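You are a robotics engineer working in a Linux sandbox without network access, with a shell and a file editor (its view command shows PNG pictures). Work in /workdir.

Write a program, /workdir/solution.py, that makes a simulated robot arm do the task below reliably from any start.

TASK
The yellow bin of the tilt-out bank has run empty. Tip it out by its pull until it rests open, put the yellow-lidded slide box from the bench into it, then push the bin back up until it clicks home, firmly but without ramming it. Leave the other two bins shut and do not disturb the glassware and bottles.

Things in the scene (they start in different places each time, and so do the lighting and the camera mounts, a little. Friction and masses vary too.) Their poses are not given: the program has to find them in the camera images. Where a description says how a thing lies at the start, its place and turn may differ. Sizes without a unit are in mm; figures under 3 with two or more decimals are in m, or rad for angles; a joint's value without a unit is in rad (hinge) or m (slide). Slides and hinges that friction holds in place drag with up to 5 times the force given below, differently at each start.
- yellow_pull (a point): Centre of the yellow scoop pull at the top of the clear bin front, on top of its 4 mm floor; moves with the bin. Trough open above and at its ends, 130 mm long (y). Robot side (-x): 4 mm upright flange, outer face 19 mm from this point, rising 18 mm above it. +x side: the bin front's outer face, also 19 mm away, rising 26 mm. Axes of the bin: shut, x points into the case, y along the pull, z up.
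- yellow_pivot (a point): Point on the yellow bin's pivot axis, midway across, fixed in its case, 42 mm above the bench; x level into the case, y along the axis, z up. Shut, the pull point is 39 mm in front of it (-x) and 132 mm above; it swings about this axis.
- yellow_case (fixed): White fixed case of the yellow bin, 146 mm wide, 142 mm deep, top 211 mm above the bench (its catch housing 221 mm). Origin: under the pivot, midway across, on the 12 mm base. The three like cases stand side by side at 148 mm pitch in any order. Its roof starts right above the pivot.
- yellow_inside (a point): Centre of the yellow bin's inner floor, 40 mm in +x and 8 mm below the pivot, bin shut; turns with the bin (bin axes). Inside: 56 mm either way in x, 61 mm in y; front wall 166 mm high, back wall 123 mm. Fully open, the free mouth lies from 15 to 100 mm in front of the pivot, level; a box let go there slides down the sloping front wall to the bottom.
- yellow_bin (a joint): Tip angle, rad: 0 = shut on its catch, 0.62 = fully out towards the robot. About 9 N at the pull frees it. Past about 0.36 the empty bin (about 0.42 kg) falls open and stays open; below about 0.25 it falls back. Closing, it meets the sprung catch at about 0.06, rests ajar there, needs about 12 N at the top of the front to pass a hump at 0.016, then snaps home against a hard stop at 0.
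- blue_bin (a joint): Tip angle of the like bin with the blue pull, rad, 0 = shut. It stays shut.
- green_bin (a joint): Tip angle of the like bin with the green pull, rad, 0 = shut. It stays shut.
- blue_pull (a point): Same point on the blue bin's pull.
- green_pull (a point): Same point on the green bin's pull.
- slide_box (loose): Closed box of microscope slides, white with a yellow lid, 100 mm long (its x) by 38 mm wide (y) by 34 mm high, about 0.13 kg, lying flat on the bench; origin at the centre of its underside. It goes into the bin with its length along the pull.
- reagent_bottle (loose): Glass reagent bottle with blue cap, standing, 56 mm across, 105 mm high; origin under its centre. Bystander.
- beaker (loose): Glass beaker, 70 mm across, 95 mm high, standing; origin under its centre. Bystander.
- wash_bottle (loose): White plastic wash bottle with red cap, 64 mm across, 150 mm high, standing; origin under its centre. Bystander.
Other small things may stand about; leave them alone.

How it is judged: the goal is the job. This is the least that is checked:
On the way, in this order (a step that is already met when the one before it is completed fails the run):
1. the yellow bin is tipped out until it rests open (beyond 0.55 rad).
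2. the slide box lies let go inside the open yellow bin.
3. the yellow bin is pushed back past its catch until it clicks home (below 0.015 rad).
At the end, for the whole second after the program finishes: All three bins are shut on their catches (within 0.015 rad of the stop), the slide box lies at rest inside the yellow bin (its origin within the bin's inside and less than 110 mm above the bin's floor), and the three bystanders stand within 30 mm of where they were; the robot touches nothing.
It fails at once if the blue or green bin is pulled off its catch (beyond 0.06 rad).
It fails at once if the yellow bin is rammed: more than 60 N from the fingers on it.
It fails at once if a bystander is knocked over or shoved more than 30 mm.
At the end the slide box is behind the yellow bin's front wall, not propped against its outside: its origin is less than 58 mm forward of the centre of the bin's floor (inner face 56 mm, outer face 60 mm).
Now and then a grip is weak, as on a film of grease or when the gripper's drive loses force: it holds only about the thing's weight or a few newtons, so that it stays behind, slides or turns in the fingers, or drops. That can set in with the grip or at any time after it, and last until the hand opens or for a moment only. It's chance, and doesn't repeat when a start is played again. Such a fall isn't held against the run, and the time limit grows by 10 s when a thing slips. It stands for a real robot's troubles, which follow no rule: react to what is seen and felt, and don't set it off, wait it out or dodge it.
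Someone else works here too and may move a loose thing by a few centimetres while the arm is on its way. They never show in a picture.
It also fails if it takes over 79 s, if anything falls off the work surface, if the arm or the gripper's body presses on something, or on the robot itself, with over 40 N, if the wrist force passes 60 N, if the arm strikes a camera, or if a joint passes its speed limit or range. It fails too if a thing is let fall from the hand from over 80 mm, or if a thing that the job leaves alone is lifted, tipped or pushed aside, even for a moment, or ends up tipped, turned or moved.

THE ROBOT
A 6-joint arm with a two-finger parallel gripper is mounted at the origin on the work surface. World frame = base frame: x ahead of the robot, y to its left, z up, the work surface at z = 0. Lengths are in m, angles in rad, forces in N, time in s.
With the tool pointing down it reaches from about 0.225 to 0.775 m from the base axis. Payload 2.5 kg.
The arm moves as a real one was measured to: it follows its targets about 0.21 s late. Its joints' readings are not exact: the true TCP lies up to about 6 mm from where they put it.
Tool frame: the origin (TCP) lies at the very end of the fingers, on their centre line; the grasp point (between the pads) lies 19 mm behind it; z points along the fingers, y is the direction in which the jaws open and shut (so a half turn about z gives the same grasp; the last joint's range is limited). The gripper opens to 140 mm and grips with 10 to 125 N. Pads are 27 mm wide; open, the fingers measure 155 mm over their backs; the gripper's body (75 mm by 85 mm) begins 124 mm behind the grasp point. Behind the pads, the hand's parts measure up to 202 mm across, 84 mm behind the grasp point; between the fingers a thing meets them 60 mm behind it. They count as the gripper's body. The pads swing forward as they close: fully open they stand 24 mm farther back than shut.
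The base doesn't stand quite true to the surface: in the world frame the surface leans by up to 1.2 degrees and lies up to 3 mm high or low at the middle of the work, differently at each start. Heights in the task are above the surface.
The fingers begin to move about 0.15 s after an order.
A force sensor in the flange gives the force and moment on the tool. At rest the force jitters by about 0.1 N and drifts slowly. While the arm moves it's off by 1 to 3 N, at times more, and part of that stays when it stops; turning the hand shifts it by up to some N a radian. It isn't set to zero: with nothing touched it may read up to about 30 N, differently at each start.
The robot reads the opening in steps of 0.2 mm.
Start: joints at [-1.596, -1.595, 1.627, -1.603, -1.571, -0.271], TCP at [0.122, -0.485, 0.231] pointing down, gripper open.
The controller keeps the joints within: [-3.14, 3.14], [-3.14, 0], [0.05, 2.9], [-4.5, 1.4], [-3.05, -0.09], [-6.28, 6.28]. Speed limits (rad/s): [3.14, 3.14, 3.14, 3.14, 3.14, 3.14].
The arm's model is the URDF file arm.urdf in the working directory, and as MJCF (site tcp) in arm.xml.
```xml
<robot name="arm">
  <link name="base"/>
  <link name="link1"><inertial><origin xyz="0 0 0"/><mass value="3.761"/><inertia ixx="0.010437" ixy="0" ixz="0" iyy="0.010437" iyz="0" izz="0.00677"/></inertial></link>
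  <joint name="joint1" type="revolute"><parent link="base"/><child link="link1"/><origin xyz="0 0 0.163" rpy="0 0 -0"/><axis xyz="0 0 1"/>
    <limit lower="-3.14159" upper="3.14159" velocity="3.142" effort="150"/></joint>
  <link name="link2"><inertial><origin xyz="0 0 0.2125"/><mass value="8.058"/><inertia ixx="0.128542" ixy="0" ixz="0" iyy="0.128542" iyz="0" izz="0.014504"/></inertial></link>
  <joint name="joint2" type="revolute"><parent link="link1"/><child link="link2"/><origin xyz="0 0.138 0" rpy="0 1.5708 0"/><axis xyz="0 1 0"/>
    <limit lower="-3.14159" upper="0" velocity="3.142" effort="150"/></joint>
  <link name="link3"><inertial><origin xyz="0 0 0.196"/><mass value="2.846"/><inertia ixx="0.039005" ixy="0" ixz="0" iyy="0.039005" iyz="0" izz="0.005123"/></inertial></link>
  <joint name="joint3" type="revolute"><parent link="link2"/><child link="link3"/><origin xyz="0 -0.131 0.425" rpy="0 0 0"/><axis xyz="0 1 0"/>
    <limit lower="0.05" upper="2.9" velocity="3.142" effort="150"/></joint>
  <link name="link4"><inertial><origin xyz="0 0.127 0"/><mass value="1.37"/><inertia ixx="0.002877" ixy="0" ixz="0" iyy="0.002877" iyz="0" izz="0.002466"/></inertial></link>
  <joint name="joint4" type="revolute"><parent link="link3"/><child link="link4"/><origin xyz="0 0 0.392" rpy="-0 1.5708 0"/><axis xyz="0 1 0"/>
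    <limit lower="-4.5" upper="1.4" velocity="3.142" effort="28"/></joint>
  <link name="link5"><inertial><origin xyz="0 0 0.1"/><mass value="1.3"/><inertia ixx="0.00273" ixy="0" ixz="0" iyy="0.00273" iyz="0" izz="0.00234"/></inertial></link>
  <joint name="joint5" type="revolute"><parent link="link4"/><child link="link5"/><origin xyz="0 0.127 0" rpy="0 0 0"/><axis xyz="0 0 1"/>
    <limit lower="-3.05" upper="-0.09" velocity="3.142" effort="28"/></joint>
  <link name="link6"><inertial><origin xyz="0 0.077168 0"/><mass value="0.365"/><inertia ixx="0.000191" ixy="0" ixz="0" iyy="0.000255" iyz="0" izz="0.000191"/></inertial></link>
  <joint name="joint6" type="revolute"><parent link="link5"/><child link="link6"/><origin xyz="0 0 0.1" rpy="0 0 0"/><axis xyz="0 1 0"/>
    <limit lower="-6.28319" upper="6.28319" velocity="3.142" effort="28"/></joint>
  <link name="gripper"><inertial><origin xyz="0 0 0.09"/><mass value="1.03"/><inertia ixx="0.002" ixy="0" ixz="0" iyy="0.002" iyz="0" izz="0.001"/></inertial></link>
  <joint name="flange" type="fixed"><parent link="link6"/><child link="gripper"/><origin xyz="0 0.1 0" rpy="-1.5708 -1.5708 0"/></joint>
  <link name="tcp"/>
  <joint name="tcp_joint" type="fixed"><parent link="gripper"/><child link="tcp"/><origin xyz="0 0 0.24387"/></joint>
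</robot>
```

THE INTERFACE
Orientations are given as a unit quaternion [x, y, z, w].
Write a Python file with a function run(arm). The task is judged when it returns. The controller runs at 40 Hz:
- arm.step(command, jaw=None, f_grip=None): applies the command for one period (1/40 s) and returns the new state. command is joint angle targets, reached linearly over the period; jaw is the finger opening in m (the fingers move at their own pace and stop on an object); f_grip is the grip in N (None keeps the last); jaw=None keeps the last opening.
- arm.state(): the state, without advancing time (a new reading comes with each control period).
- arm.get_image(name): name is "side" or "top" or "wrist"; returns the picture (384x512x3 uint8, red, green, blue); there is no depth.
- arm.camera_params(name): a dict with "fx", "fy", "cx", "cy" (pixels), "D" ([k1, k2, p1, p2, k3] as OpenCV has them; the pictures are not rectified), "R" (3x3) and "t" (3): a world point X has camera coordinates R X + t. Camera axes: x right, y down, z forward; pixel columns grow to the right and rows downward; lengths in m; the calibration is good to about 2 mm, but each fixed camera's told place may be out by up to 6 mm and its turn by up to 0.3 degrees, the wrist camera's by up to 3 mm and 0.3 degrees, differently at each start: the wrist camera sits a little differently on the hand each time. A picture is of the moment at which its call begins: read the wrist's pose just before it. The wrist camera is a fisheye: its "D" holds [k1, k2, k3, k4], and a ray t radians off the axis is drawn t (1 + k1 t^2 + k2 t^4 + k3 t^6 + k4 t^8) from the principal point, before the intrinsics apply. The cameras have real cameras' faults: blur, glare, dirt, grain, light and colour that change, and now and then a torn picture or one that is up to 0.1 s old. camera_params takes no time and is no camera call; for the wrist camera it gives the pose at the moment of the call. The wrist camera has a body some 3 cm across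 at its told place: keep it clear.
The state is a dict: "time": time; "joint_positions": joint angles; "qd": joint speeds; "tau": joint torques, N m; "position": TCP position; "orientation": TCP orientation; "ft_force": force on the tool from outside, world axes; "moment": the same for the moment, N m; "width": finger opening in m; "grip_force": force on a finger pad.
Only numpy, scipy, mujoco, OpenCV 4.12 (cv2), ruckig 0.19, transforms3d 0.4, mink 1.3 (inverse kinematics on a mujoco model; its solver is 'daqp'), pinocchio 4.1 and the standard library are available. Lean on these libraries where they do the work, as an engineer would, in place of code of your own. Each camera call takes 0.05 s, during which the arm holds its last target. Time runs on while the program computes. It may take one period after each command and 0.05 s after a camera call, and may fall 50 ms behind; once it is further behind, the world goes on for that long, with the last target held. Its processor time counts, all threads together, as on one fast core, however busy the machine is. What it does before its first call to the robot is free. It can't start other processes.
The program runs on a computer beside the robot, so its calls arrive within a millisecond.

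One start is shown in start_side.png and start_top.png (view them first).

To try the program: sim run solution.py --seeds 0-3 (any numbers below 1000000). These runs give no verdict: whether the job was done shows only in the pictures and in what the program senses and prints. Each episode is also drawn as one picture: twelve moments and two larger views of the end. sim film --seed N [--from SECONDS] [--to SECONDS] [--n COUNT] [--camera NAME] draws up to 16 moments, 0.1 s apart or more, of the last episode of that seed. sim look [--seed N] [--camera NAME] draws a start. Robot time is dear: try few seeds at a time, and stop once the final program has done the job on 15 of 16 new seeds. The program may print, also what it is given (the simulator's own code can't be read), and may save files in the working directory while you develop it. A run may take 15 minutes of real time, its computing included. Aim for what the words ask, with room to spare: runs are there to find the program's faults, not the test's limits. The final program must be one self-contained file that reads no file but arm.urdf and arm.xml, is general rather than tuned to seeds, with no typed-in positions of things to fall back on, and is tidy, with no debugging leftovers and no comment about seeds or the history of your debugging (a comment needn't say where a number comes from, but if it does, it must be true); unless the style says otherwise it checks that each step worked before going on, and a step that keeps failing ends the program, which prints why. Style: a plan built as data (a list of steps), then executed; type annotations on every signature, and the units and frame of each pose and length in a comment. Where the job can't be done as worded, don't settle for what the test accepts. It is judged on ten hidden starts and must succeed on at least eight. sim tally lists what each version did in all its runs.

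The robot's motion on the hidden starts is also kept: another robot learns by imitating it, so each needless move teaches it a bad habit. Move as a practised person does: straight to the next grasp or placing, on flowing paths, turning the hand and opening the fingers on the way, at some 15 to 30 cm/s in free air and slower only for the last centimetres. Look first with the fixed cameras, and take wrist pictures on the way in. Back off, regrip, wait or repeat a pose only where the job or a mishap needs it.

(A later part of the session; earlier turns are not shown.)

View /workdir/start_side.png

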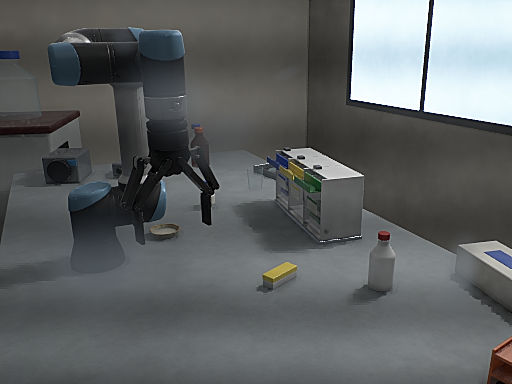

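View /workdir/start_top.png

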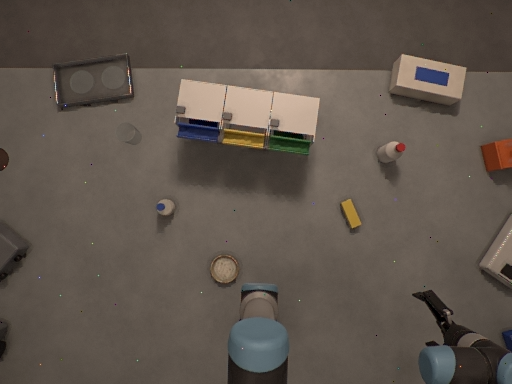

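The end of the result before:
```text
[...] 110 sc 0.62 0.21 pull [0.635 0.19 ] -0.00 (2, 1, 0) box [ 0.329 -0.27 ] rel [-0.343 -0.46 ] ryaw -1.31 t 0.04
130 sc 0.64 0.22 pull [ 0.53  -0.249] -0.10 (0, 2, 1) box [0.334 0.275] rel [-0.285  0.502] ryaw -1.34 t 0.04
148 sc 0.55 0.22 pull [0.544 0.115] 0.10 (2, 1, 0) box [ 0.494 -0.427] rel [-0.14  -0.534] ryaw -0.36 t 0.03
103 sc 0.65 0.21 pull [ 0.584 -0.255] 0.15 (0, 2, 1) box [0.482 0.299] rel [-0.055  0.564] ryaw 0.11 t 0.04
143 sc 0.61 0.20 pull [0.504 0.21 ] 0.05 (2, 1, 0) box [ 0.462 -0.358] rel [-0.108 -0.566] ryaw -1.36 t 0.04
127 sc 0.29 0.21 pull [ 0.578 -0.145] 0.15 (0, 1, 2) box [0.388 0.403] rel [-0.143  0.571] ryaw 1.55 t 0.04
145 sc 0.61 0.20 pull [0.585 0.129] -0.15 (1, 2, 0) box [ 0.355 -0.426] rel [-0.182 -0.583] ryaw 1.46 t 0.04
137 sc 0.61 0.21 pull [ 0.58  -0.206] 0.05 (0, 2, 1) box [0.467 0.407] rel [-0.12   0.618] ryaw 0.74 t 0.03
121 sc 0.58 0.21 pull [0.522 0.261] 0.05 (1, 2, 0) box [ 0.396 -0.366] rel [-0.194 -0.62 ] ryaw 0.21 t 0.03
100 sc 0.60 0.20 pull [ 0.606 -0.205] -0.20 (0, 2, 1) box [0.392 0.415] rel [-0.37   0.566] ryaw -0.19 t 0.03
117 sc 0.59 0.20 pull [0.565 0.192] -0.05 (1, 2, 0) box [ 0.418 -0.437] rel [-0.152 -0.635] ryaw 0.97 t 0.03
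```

```bash
cd /workdir/dev; cat > v3.py <<'E'
from core0 import *
import pickle
p=pickle.load(open('cap/s1.pkl','rb'))['top_p']
rows=[]
for s in (150,177,125,116,115,156,127,149):
    im=cv2.imread(f'looks/t{s}.png');v=View(im[...,::-1].copy(),p)
    c=np.clip(np.dstack([v.col[2],v.col[1],v.col[0]])*600,0,255).astype(np.uint8)
    rows.append(cv2.resize(np.hstack([im[85:280,110:420],c[85:280,110:420]]),None,fx=1.5,fy=1.5))
cv2.imwrite('z.png',np.hstack([np.vstack(rows[:4]),np.vstack(rows[4:])]))
E
python v3.py
```

View /workdir/dev/z.png

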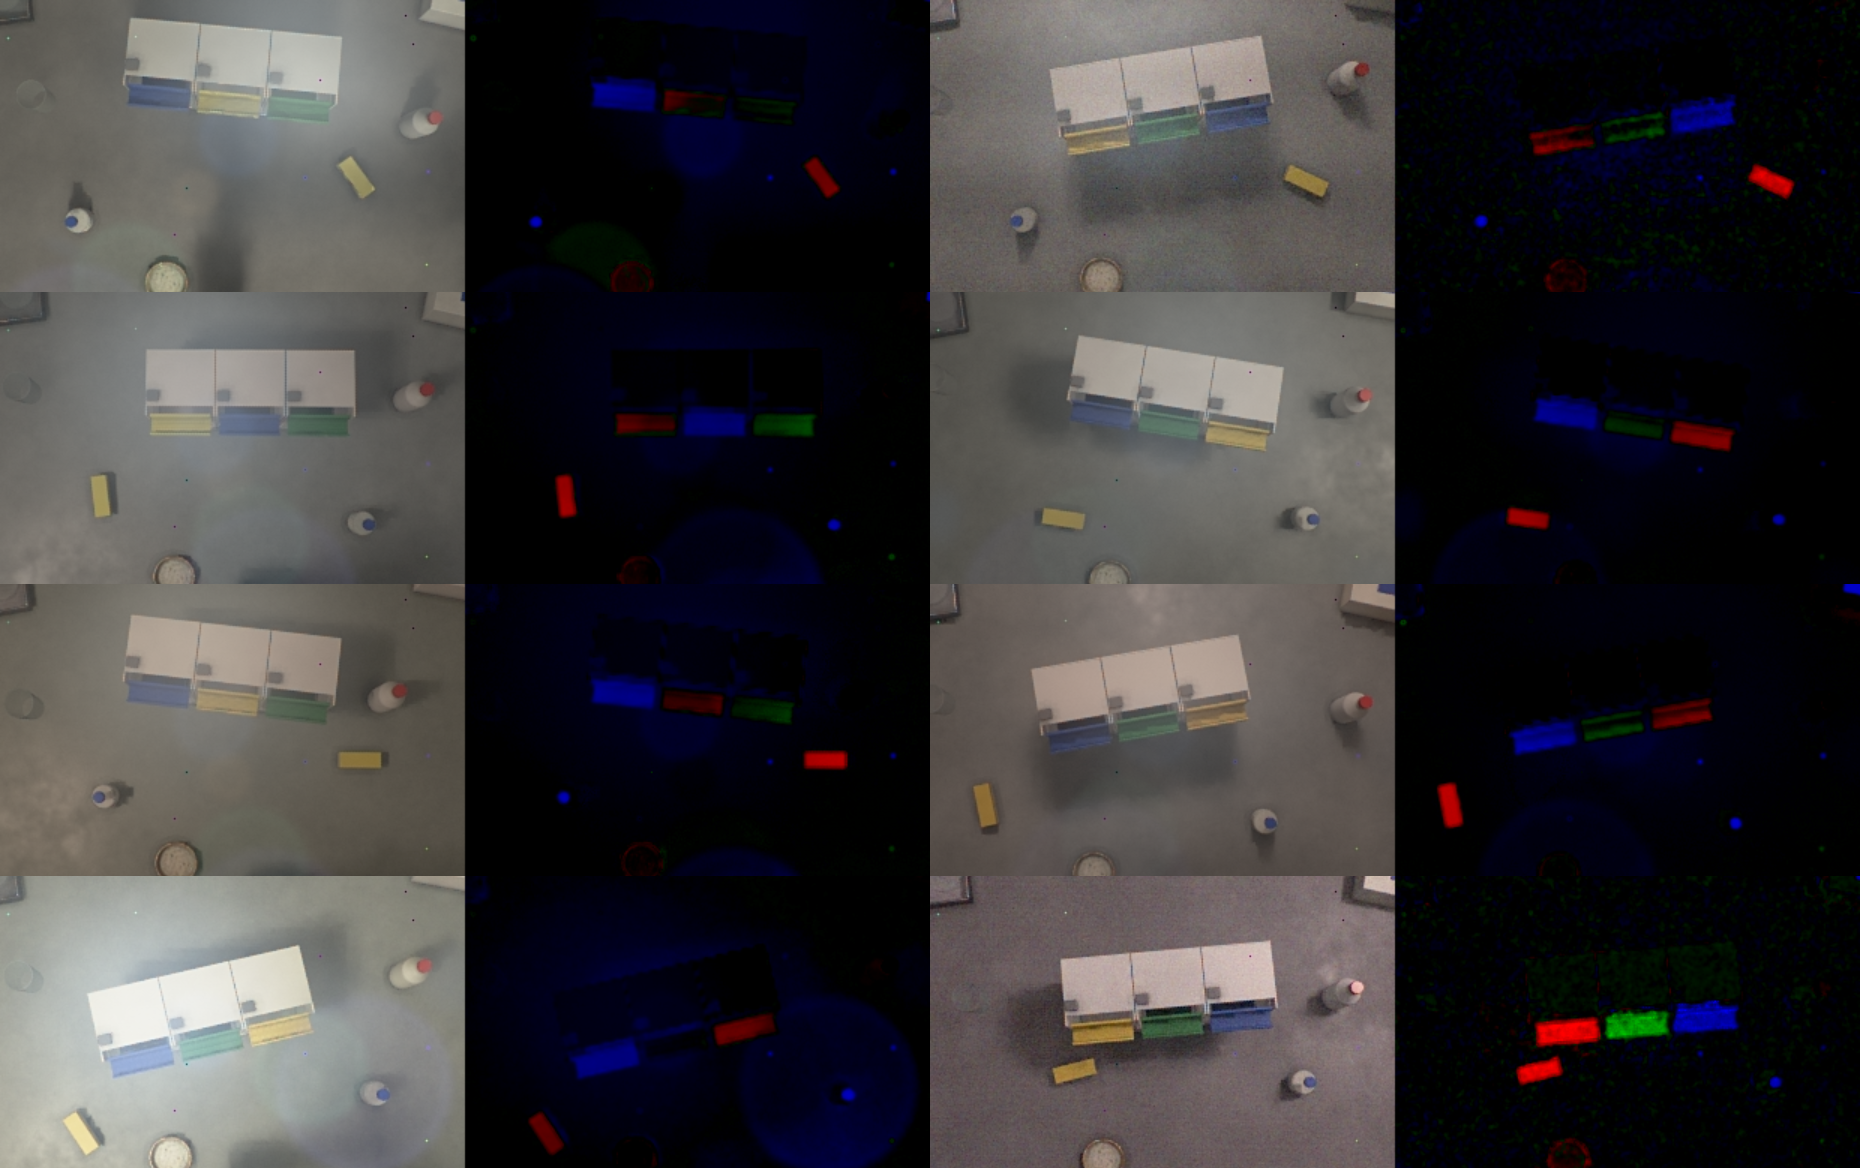

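```bash
cd /workdir/dev; cat > fly.py <<'E'
import sys; 
exec(open('dev/core0.py').read().split("if __name__")[0].replace('from __future__ import annotations',''))
import mujoco, mink, pickle, time
from scipy.spatial.transform import Rotation
DOWN=np.array([[0,-1,0],[-1,0,0],[0,0,-1.]])
def rot(p): return (Rotation.from_rotvec([p[4],p[5],0])*Rotation.from_rotvec([0,0,p[3]])).as_matrix()@DOWN
model=mujoco.MjModel.from_xml_path('arm.xml');cfg=mink.Configuration(model);task=mink.FrameTask('tcp','site',1.,1.)
def ik(p):
    task.set_target(mink.SE3.from_rotation_and_translation(mink.SO3.from_matrix(rot(p)),p[:3]))
    for _ in range(2): cfg.integrate_inplace(mink.solve_ik(cfg,[task],1.,'daqp',1e-8),1.)
    return cfg.q
def G(t,r):
    u=np.clip(t/r+.5,0,1);return r*(u**3-u**4/2)+max(t-r/2,0)
def run(arm):
    s=arm.state();cfg.update(s['joint_positions']);log=[];pics=[]
    def pic(n):
        p=arm.camera_params(n);s=arm.state();im=arm.get_image(n);pics.append((n,im,p,s));return im,p
    v=View(*pic('top'));b=find_bank(v);x=find_box(v,b[1],b[2])
    R=Rotation.from_quat(s['orientation']).as_matrix();cur=np.array([*s['position'],np.arctan2(R[0,0],-R[1,0]),0,0])
    def go(ws,jaw,every):
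        nonlocal cur
        K=[];t=ws[0][2]/2;v0=0;p=cur
        for w,sp,r in ws:
            w=np.array(w,float);T=np.linalg.norm(w[:3]-p[:3])/sp;v=(w-p)/T;K.append((t,v-v0,r));t+=T;v0=v;p=w
        K.append((t,-v0,.4));end=t+.8;t0=arm.state()['time'];last=0
        while True:
            t=arm.state()['time']-t0+.025
            snap=t-last>every
            tt=t+(.025 if snap else 0)
            p=cur+sum(dv*G(tt-tk,r) for tk,dv,r in K);c=time.process_time();q=ik(p);c=time.process_time()-c
            s=arm.step(q,jaw=jaw,f_grip=40);log.append((p,q,s,c))
            if snap: pic('wrist');last=t
            if t>end:break
        cur=p
    go([([*b[1],.27,b[2],0,0],.28,.6),([*b[1],.225,b[2],0,0],.1,.5)],0,.3)
    pic('side');pic('top')
    yaw=(x[2]+np.pi/2)%np.pi-np.pi/2
    go([([*b[1],.26,b[2],0,0],.15,.3),([*x[1],.24,yaw,0,0],.28,.4),([*x[1],.06,yaw,0,0],.2,.5)],.075,.3)
    pic('side');pic('top')
    k=int(abs(b[1][0]*1e4));pickle.dump((log,pics,b,x),open(f'dev/fly{k}.pkl','wb'));print(k)
E
cd ..; sim run dev/fly.py --seeds 0-2
```

```text
seed 0: ran (8.82 s)
  peaks (forces smoothed over 0.04 s; joint_speed as a share of its limit): {'wrist_N': 1.33, 'joint_speed': 0.47}
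  printed:
    5490
seed 1: ran (9.6 s)
  peaks (forces smoothed over 0.04 s; joint_speed as a share of its limit): {'wrist_N': 1.45, 'joint_speed': 0.25}
  printed:
    5947
seed 2: ran (9.32 s)
  peaks (forces smoothed over 0.04 s; joint_speed as a share of its limit): {'wrist_N': 1.33, 'joint_speed': 0.29}; upsets: ['slide_box was moved 19 mm at 6.6 s']
  printed:
    5733
seed 0 drawn, picture: /workdir/pics/film_15_0.png
seed 1 drawn, picture: /workdir/pics/film_15_1.png
seed 2 drawn, picture: /workdir/pics/film_15_2.png
3 run
```

```bash
cd /workdir/dev; mv fly5490.pkl fly0.pkl; mv fly5947.pkl fly1.pkl; mv fly5733.pkl fly2.pkl; python -c "import matplotlib" ; cat > v4.py <<'E'
import pickle,numpy as np,cv2
np.set_printoptions(precision=3,suppress=True,linewidth=200)
log,pics,b,x=pickle.load(open('fly1.pkl','rb'))
for p,q,s,c in log[:135:2]: print(f"{s['time']:.3f}",p[:3],s['position'],q[0].round(3),s['joint_positions'][0].round(3),s['qd'][0].round(3),s['ft_force'].round(1),round(s['width'],4),round(s['grip_force'],1),round(c*1e3,1))
W=[p for p in pics if p[0]=='wrist'];print(len(W))
ims=[]
for n,im,p,s in W[4:]:
    im=im[...,::-1].copy();cv2.putText(im,f"{s['time']:.2f}",(5,20),0,.6,(0,0,255));ims.append(im)
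ims=ims[:20]
cv2.imwrite('z.png',np.vstack([np.hstack(ims[r*4:r*4+4]) for r in range(len(ims)//4)]))
E
python v4.py
```

View /workdir/dev/z.png

```text
0.075 [ 0.122 -0.485  0.231] [ 0.122 -0.485  0.231] -1.596 -1.596 0.001 [ 0.8 -4.7 -2.1] 0.1401 0.0 0.0
0.125 [ 0.122 -0.485  0.231] [ 0.122 -0.485  0.231] -1.596 -1.596 0.002 [ 0.7 -4.3 -2.1] 0.1401 0.0 0.0
0.175 [ 0.122 -0.484  0.231] [ 0.122 -0.485  0.231] -1.595 -1.596 -0.001 [ 0.7 -4.8 -2.3] 0.1401 0.0 0.0
0.225 [ 0.124 -0.482  0.231] [ 0.122 -0.485  0.231] -1.592 -1.596 0.005 [ 0.5 -5.2 -2.6] 0.1359 0.0 0.9
0.275 [ 0.126 -0.479  0.232] [ 0.122 -0.484  0.231] -1.587 -1.596 0.017 [ 0.5 -5.  -2.8] 0.124 0.0 1.8
0.325 [ 0.129 -0.475  0.232] [ 0.123 -0.484  0.231] -1.581 -1.594 0.034 [ 0.4 -4.8 -2.1] 0.1115 0.0 0.0
0.425 [ 0.139 -0.463  0.233] [ 0.126 -0.48   0.231] -1.561 -1.588 0.096 [ 0.3 -4.6 -2. ] 0.0864 0.0 0.0
0.475 [ 0.145 -0.454  0.233] [ 0.128 -0.476  0.232] -1.547 -1.583 0.116 [ 0.1 -5.1 -1.9] 0.0739 0.0 0.0
0.525 [ 0.152 -0.445  0.234] [ 0.132 -0.472  0.232] -1.53 -1.576 0.165 [-0.2 -4.7 -1.8] 0.0615 0.0 0.6
0.575 [ 0.16  -0.435  0.234] [ 0.136 -0.466  0.232] -1.512 -1.567 0.211 [ 0.7 -4.7 -1.1] 0.0488 0.0 0.0
0.625 [ 0.168 -0.424  0.235] [ 0.141 -0.46   0.233] -1.491 -1.555 0.257 [ 0.  -4.6 -2.4] 0.0364 0.0 1.3
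0.675 [ 0.181 -0.407  0.236] [ 0.148 -0.452  0.233] -1.458 -1.541 0.301 [-0.7 -5.1 -3. ] 0.0239 0.0 0.0
0.775 [ 0.194 -0.39   0.237] [ 0.162 -0.433  0.235] -1.423 -1.506 0.356 [ 1.  -3.7 -3.6] 0.001 0.0 0.0
0.825 [ 0.202 -0.379  0.238] [ 0.17  -0.423  0.235] -1.398 -1.487 0.398 [-0.1 -5.2 -2.5] 0.0 0.0 0.0
0.875 [ 0.211 -0.368  0.238] [ 0.178 -0.413  0.236] -1.373 -1.467 0.432 [-0.1 -5.  -2.2] 0.0 0.0 0.0
0.925 [ 0.219 -0.357  0.239] [ 0.186 -0.402  0.237] -1.346 -1.444 0.456 [-0.5 -4.6 -3. ] 0.0 0.0 0.4
0.975 [ 0.228 -0.346  0.24 ] [ 0.195 -0.391  0.237] -1.319 -1.421 0.479 [ 1.4 -5.2 -2.4] 0.0 0.0 0.0
1.075 [ 0.244 -0.324  0.241] [ 0.212 -0.369  0.239] -1.261 -1.37 0.535 [ 0.3 -3.3 -1.6] 0.0 0.0 0.0
1.125 [ 0.253 -0.313  0.242] [ 0.22  -0.358  0.239] -1.23 -1.344 0.517 [-0.1 -5.1 -2.5] 0.0 0.0 0.0
1.175 [ 0.261 -0.301  0.243] [ 0.228 -0.347  0.24 ] -1.199 -1.317 0.552 [-1.  -4.9 -3.5] 0.0 0.0 0.0
1.225 [ 0.27  -0.29   0.243] [ 0.237 -0.336  0.241] -1.167 -1.289 0.578 [-0.4 -4.8 -1.9] 0.0 0.0 0.0
1.275 [ 0.278 -0.279  0.244] [ 0.245 -0.325  0.241] -1.134 -1.259 0.598 [ 0.8 -4.  -1.3] 0.0 0.0 0.0
1.325 [ 0.291 -0.262  0.245] [ 0.254 -0.314  0.242] -1.083 -1.229 0.617 [ 0.8 -4.4 -1.5] 0.0 0.0 0.0
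1.425 [ 0.304 -0.246  0.246] [ 0.271 -0.291  0.244] -1.03 -1.165 0.617 [ 2.9 -3.2 -2.7] 0.0 0.0 0.0
1.475 [ 0.312 -0.235  0.247] [ 0.279 -0.28   0.244] -0.995 -1.133 0.65 [ 1.2 -4.  -1.7] 0.0 0.0 0.0
1.525 [ 0.321 -0.224  0.248] [ 0.288 -0.269  0.245] -0.959 -1.1 0.677 [ 0.8 -4.8 -1.7] 0.0 0.0 0.0
1.575 [ 0.329 -0.212  0.248] [ 0.296 -0.258  0.245] -0.922 -1.065 0.693 [ 0.3 -3.8 -3.3] 0.0 0.0 0.0
1.625 [ 0.342 -0.196  0.249] [ 0.305 -0.247  0.246] -0.867 -1.03 0.705 [-0.2 -4.  -2.8] 0.0 0.0 0.0
1.725 [ 0.355 -0.179  0.25 ] [ 0.322 -0.225  0.248] -0.812 -0.958 0.686 [-0.1 -4.4 -2.1] 0.0 0.0 0.0
1.775 [ 0.363 -0.168  0.251] [ 0.33  -0.214  0.248] -0.775 -0.923 0.712 [-0.7 -4.4 -2.3] 0.0 0.0 0.0
1.825 [ 0.372 -0.157  0.252] [ 0.338 -0.203  0.249] -0.738 -0.887 0.727 [ 0.7 -4.  -0.7] 0.0 0.0 0.0
1.875 [ 0.38  -0.146  0.252] [ 0.347 -0.192  0.25 ] -0.702 -0.85 0.736 [ 0.9 -4.  -0.6] 0.0 0.0 0.0
1.925 [ 0.388 -0.135  0.253] [ 0.355 -0.181  0.25 ] -0.665 -0.814 0.735 [ 1.3 -4.9 -1.6] 0.0 0.0 0.0
2.025 [ 0.405 -0.112  0.254] [ 0.372 -0.158  0.252] -0.594 -0.739 0.746 [ 0.9 -4.2 -2.5] 0.0 0.0 0.0
2.075 [ 0.414 -0.101  0.255] [ 0.381 -0.147  0.252] -0.56 -0.704 0.698 [ 1.  -4.9 -2.4] 0.0 0.0 0.0
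2.125 [ 0.422 -0.09   0.256] [ 0.389 -0.136  0.253] -0.525 -0.668 0.709 [-0.2 -3.7 -1.9] 0.0 0.0 0.6
2.175 [ 0.431 -0.079  0.257] [ 0.397 -0.125  0.254] -0.492 -0.633 0.705 [ 2.  -3.3 -2.4] 0.0 0.0 0.0
2.225 [ 0.439 -0.068  0.257] [ 0.406 -0.114  0.255] -0.459 -0.598 0.699 [ 2.6 -3.7 -2.2] 0.0 0.0 0.0
2.325 [ 0.456 -0.045  0.259] [ 0.423 -0.091  0.256] -0.396 -0.528 0.691 [ 1.6 -4.1 -1.5] 0.0 0.0 0.0
2.375 [ 0.465 -0.034  0.259] [ 0.431 -0.081  0.257] -0.366 -0.495 0.639 [ 0.3 -4.5 -1.2] 0.0 0.0 0.0
2.425 [ 0.473 -0.023  0.26 ] [ 0.44  -0.07   0.258] -0.336 -0.463 0.642 [ 0.3 -5.6 -2.1] 0.0 0.0 0.0
2.475 [ 0.482 -0.012  0.261] [ 0.448 -0.059  0.258] -0.307 -0.431 0.633 [ 0.6 -5.1 -2.5] 0.0 0.0 0.5
2.525 [ 0.49  -0.001  0.261] [ 0.456 -0.048  0.259] -0.279 -0.4 0.618 [ 0.  -3.8 -1. ] 0.0 0.0 0.0
2.575 [0.503 0.016 0.262] [ 0.465 -0.036  0.26 ] -0.238 -0.369 0.602 [ 0.6 -3.5 -2.6] 0.0 0.0 0.0
2.675 [0.515 0.032 0.263] [ 0.482 -0.014  0.261] -0.2 -0.31 0.545 [ 1.6 -4.4 -1. ] 0.0 0.0 0.0
2.725 [0.524 0.044 0.264] [ 0.49  -0.003  0.262] -0.175 -0.283 0.542 [ 0.4 -6.5 -1.7] 0.0 0.0 0.6
2.775 [0.532 0.055 0.265] [0.499 0.008 0.263] -0.151 -0.256 0.535 [-0.4 -4.9 -0.8] 0.0 0.0 0.0
2.825 [0.541 0.066 0.266] [0.507 0.019 0.263] -0.127 -0.229 0.522 [ 0.3 -5.2 -1.4] 0.0 0.0 0.0
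2.875 [0.554 0.082 0.267] [0.516 0.03  0.264] -0.094 -0.203 0.507 [ 0.2 -3.9 -2.4] 0.0 0.0 0.0
2.975 [0.566 0.099 0.267] [0.533 0.053 0.266] -0.063 -0.154 0.455 [-0.5 -4.2 -2.6] 0.0 0.0 0.0
3.025 [0.573 0.109 0.267] [0.541 0.064 0.266] -0.045 -0.131 0.45 [ 0.7 -5.9 -1.9] 0.0 0.0 0.0
3.075 [0.58  0.117 0.267] [0.549 0.075 0.267] -0.029 -0.109 0.432 [ 0.1 -5.3 -2.6] 0.0 0.0 0.0
3.125 [0.585 0.124 0.265] [0.557 0.085 0.267] -0.017 -0.088 0.403 [ 0.7 -5.2 -1.1] 0.0 0.0 0.0
3.175 [0.589 0.129 0.263] [0.565 0.095 0.267] -0.008 -0.069 0.362 [ 1.  -4.9 -1.8] 0.0 0.0 0.0
3.275 [0.594 0.135 0.256] [0.578 0.113 0.266] 0.002 -0.037 0.266 [ 1.8 -3.6 -2.4] 0.0 0.0 0.0
3.325 [0.595 0.136 0.252] [0.583 0.119 0.264] 0.004 -0.025 0.208 [ 0.5 -3.7 -1.9] 0.0 0.0 0.0
3.375 [0.595 0.137 0.247] [0.586 0.125 0.261] 0.004 -0.016 0.16 [ 0.6 -4.2 -1.9] 0.0 0.0 0.4
3.425 [0.595 0.137 0.242] [0.589 0.129 0.258] 0.004 -0.009 0.114 [ 1.7 -3.6 -1.4] 0.0 0.0 0.0
3.475 [0.595 0.137 0.237] [0.591 0.131 0.255] 0.004 -0.005 0.078 [ 1.4 -4.2 -1.6] 0.0 0.0 0.0
3.575 [0.595 0.137 0.23 ] [0.593 0.134 0.246] 0.004 0.001 0.032 [ 0.8 -4.6 -2.5] 0.0 0.0 0.0
3.625 [0.595 0.137 0.227] [0.594 0.135 0.242] 0.004 0.002 0.021 [ 0.9 -4.9 -2.9] 0.0 0.0 0.9
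3.675 [0.595 0.137 0.226] [0.594 0.136 0.238] 0.004 0.003 0.013 [ 0.2 -4.7 -2.4] 0.0 0.0 0.0
3.725 [0.595 0.137 0.225] [0.594 0.136 0.234] 0.004 0.003 0.008 [ 1.1 -4.1 -2.8] 0.0 0.0 0.3
3.775 [0.595 0.137 0.225] [0.595 0.136 0.232] 0.004 0.004 0.005 [ 0.7 -4.1 -2.4] 0.0 0.0 0.0
3.825 [0.595 0.137 0.225] [0.595 0.136 0.229] 0.004 0.004 0.004 [ 0.6 -4.4 -2.8] 0.0 0.0 0.0
3.925 [0.595 0.137 0.225] [0.595 0.136 0.227] 0.004 0.004 0.002 [ 0.3 -4.8 -2. ] 0.0 0.0 0.0
3.975 [0.595 0.137 0.225] [0.595 0.137 0.226] 0.004 0.004 0.002 [ 0.2 -4.5 -2. ] 0.0 0.0 0.0
4.025 [0.595 0.137 0.225] [0.595 0.137 0.226] 0.004 0.004 0.001 [-0.3 -4.8 -1.8] 0.0 0.0 0.0
24
Traceback (most recent call last):
  File "<string>", line 1, in <module>
    import matplotlib
ModuleNotFoundError: No module named 'matplotlib'
```

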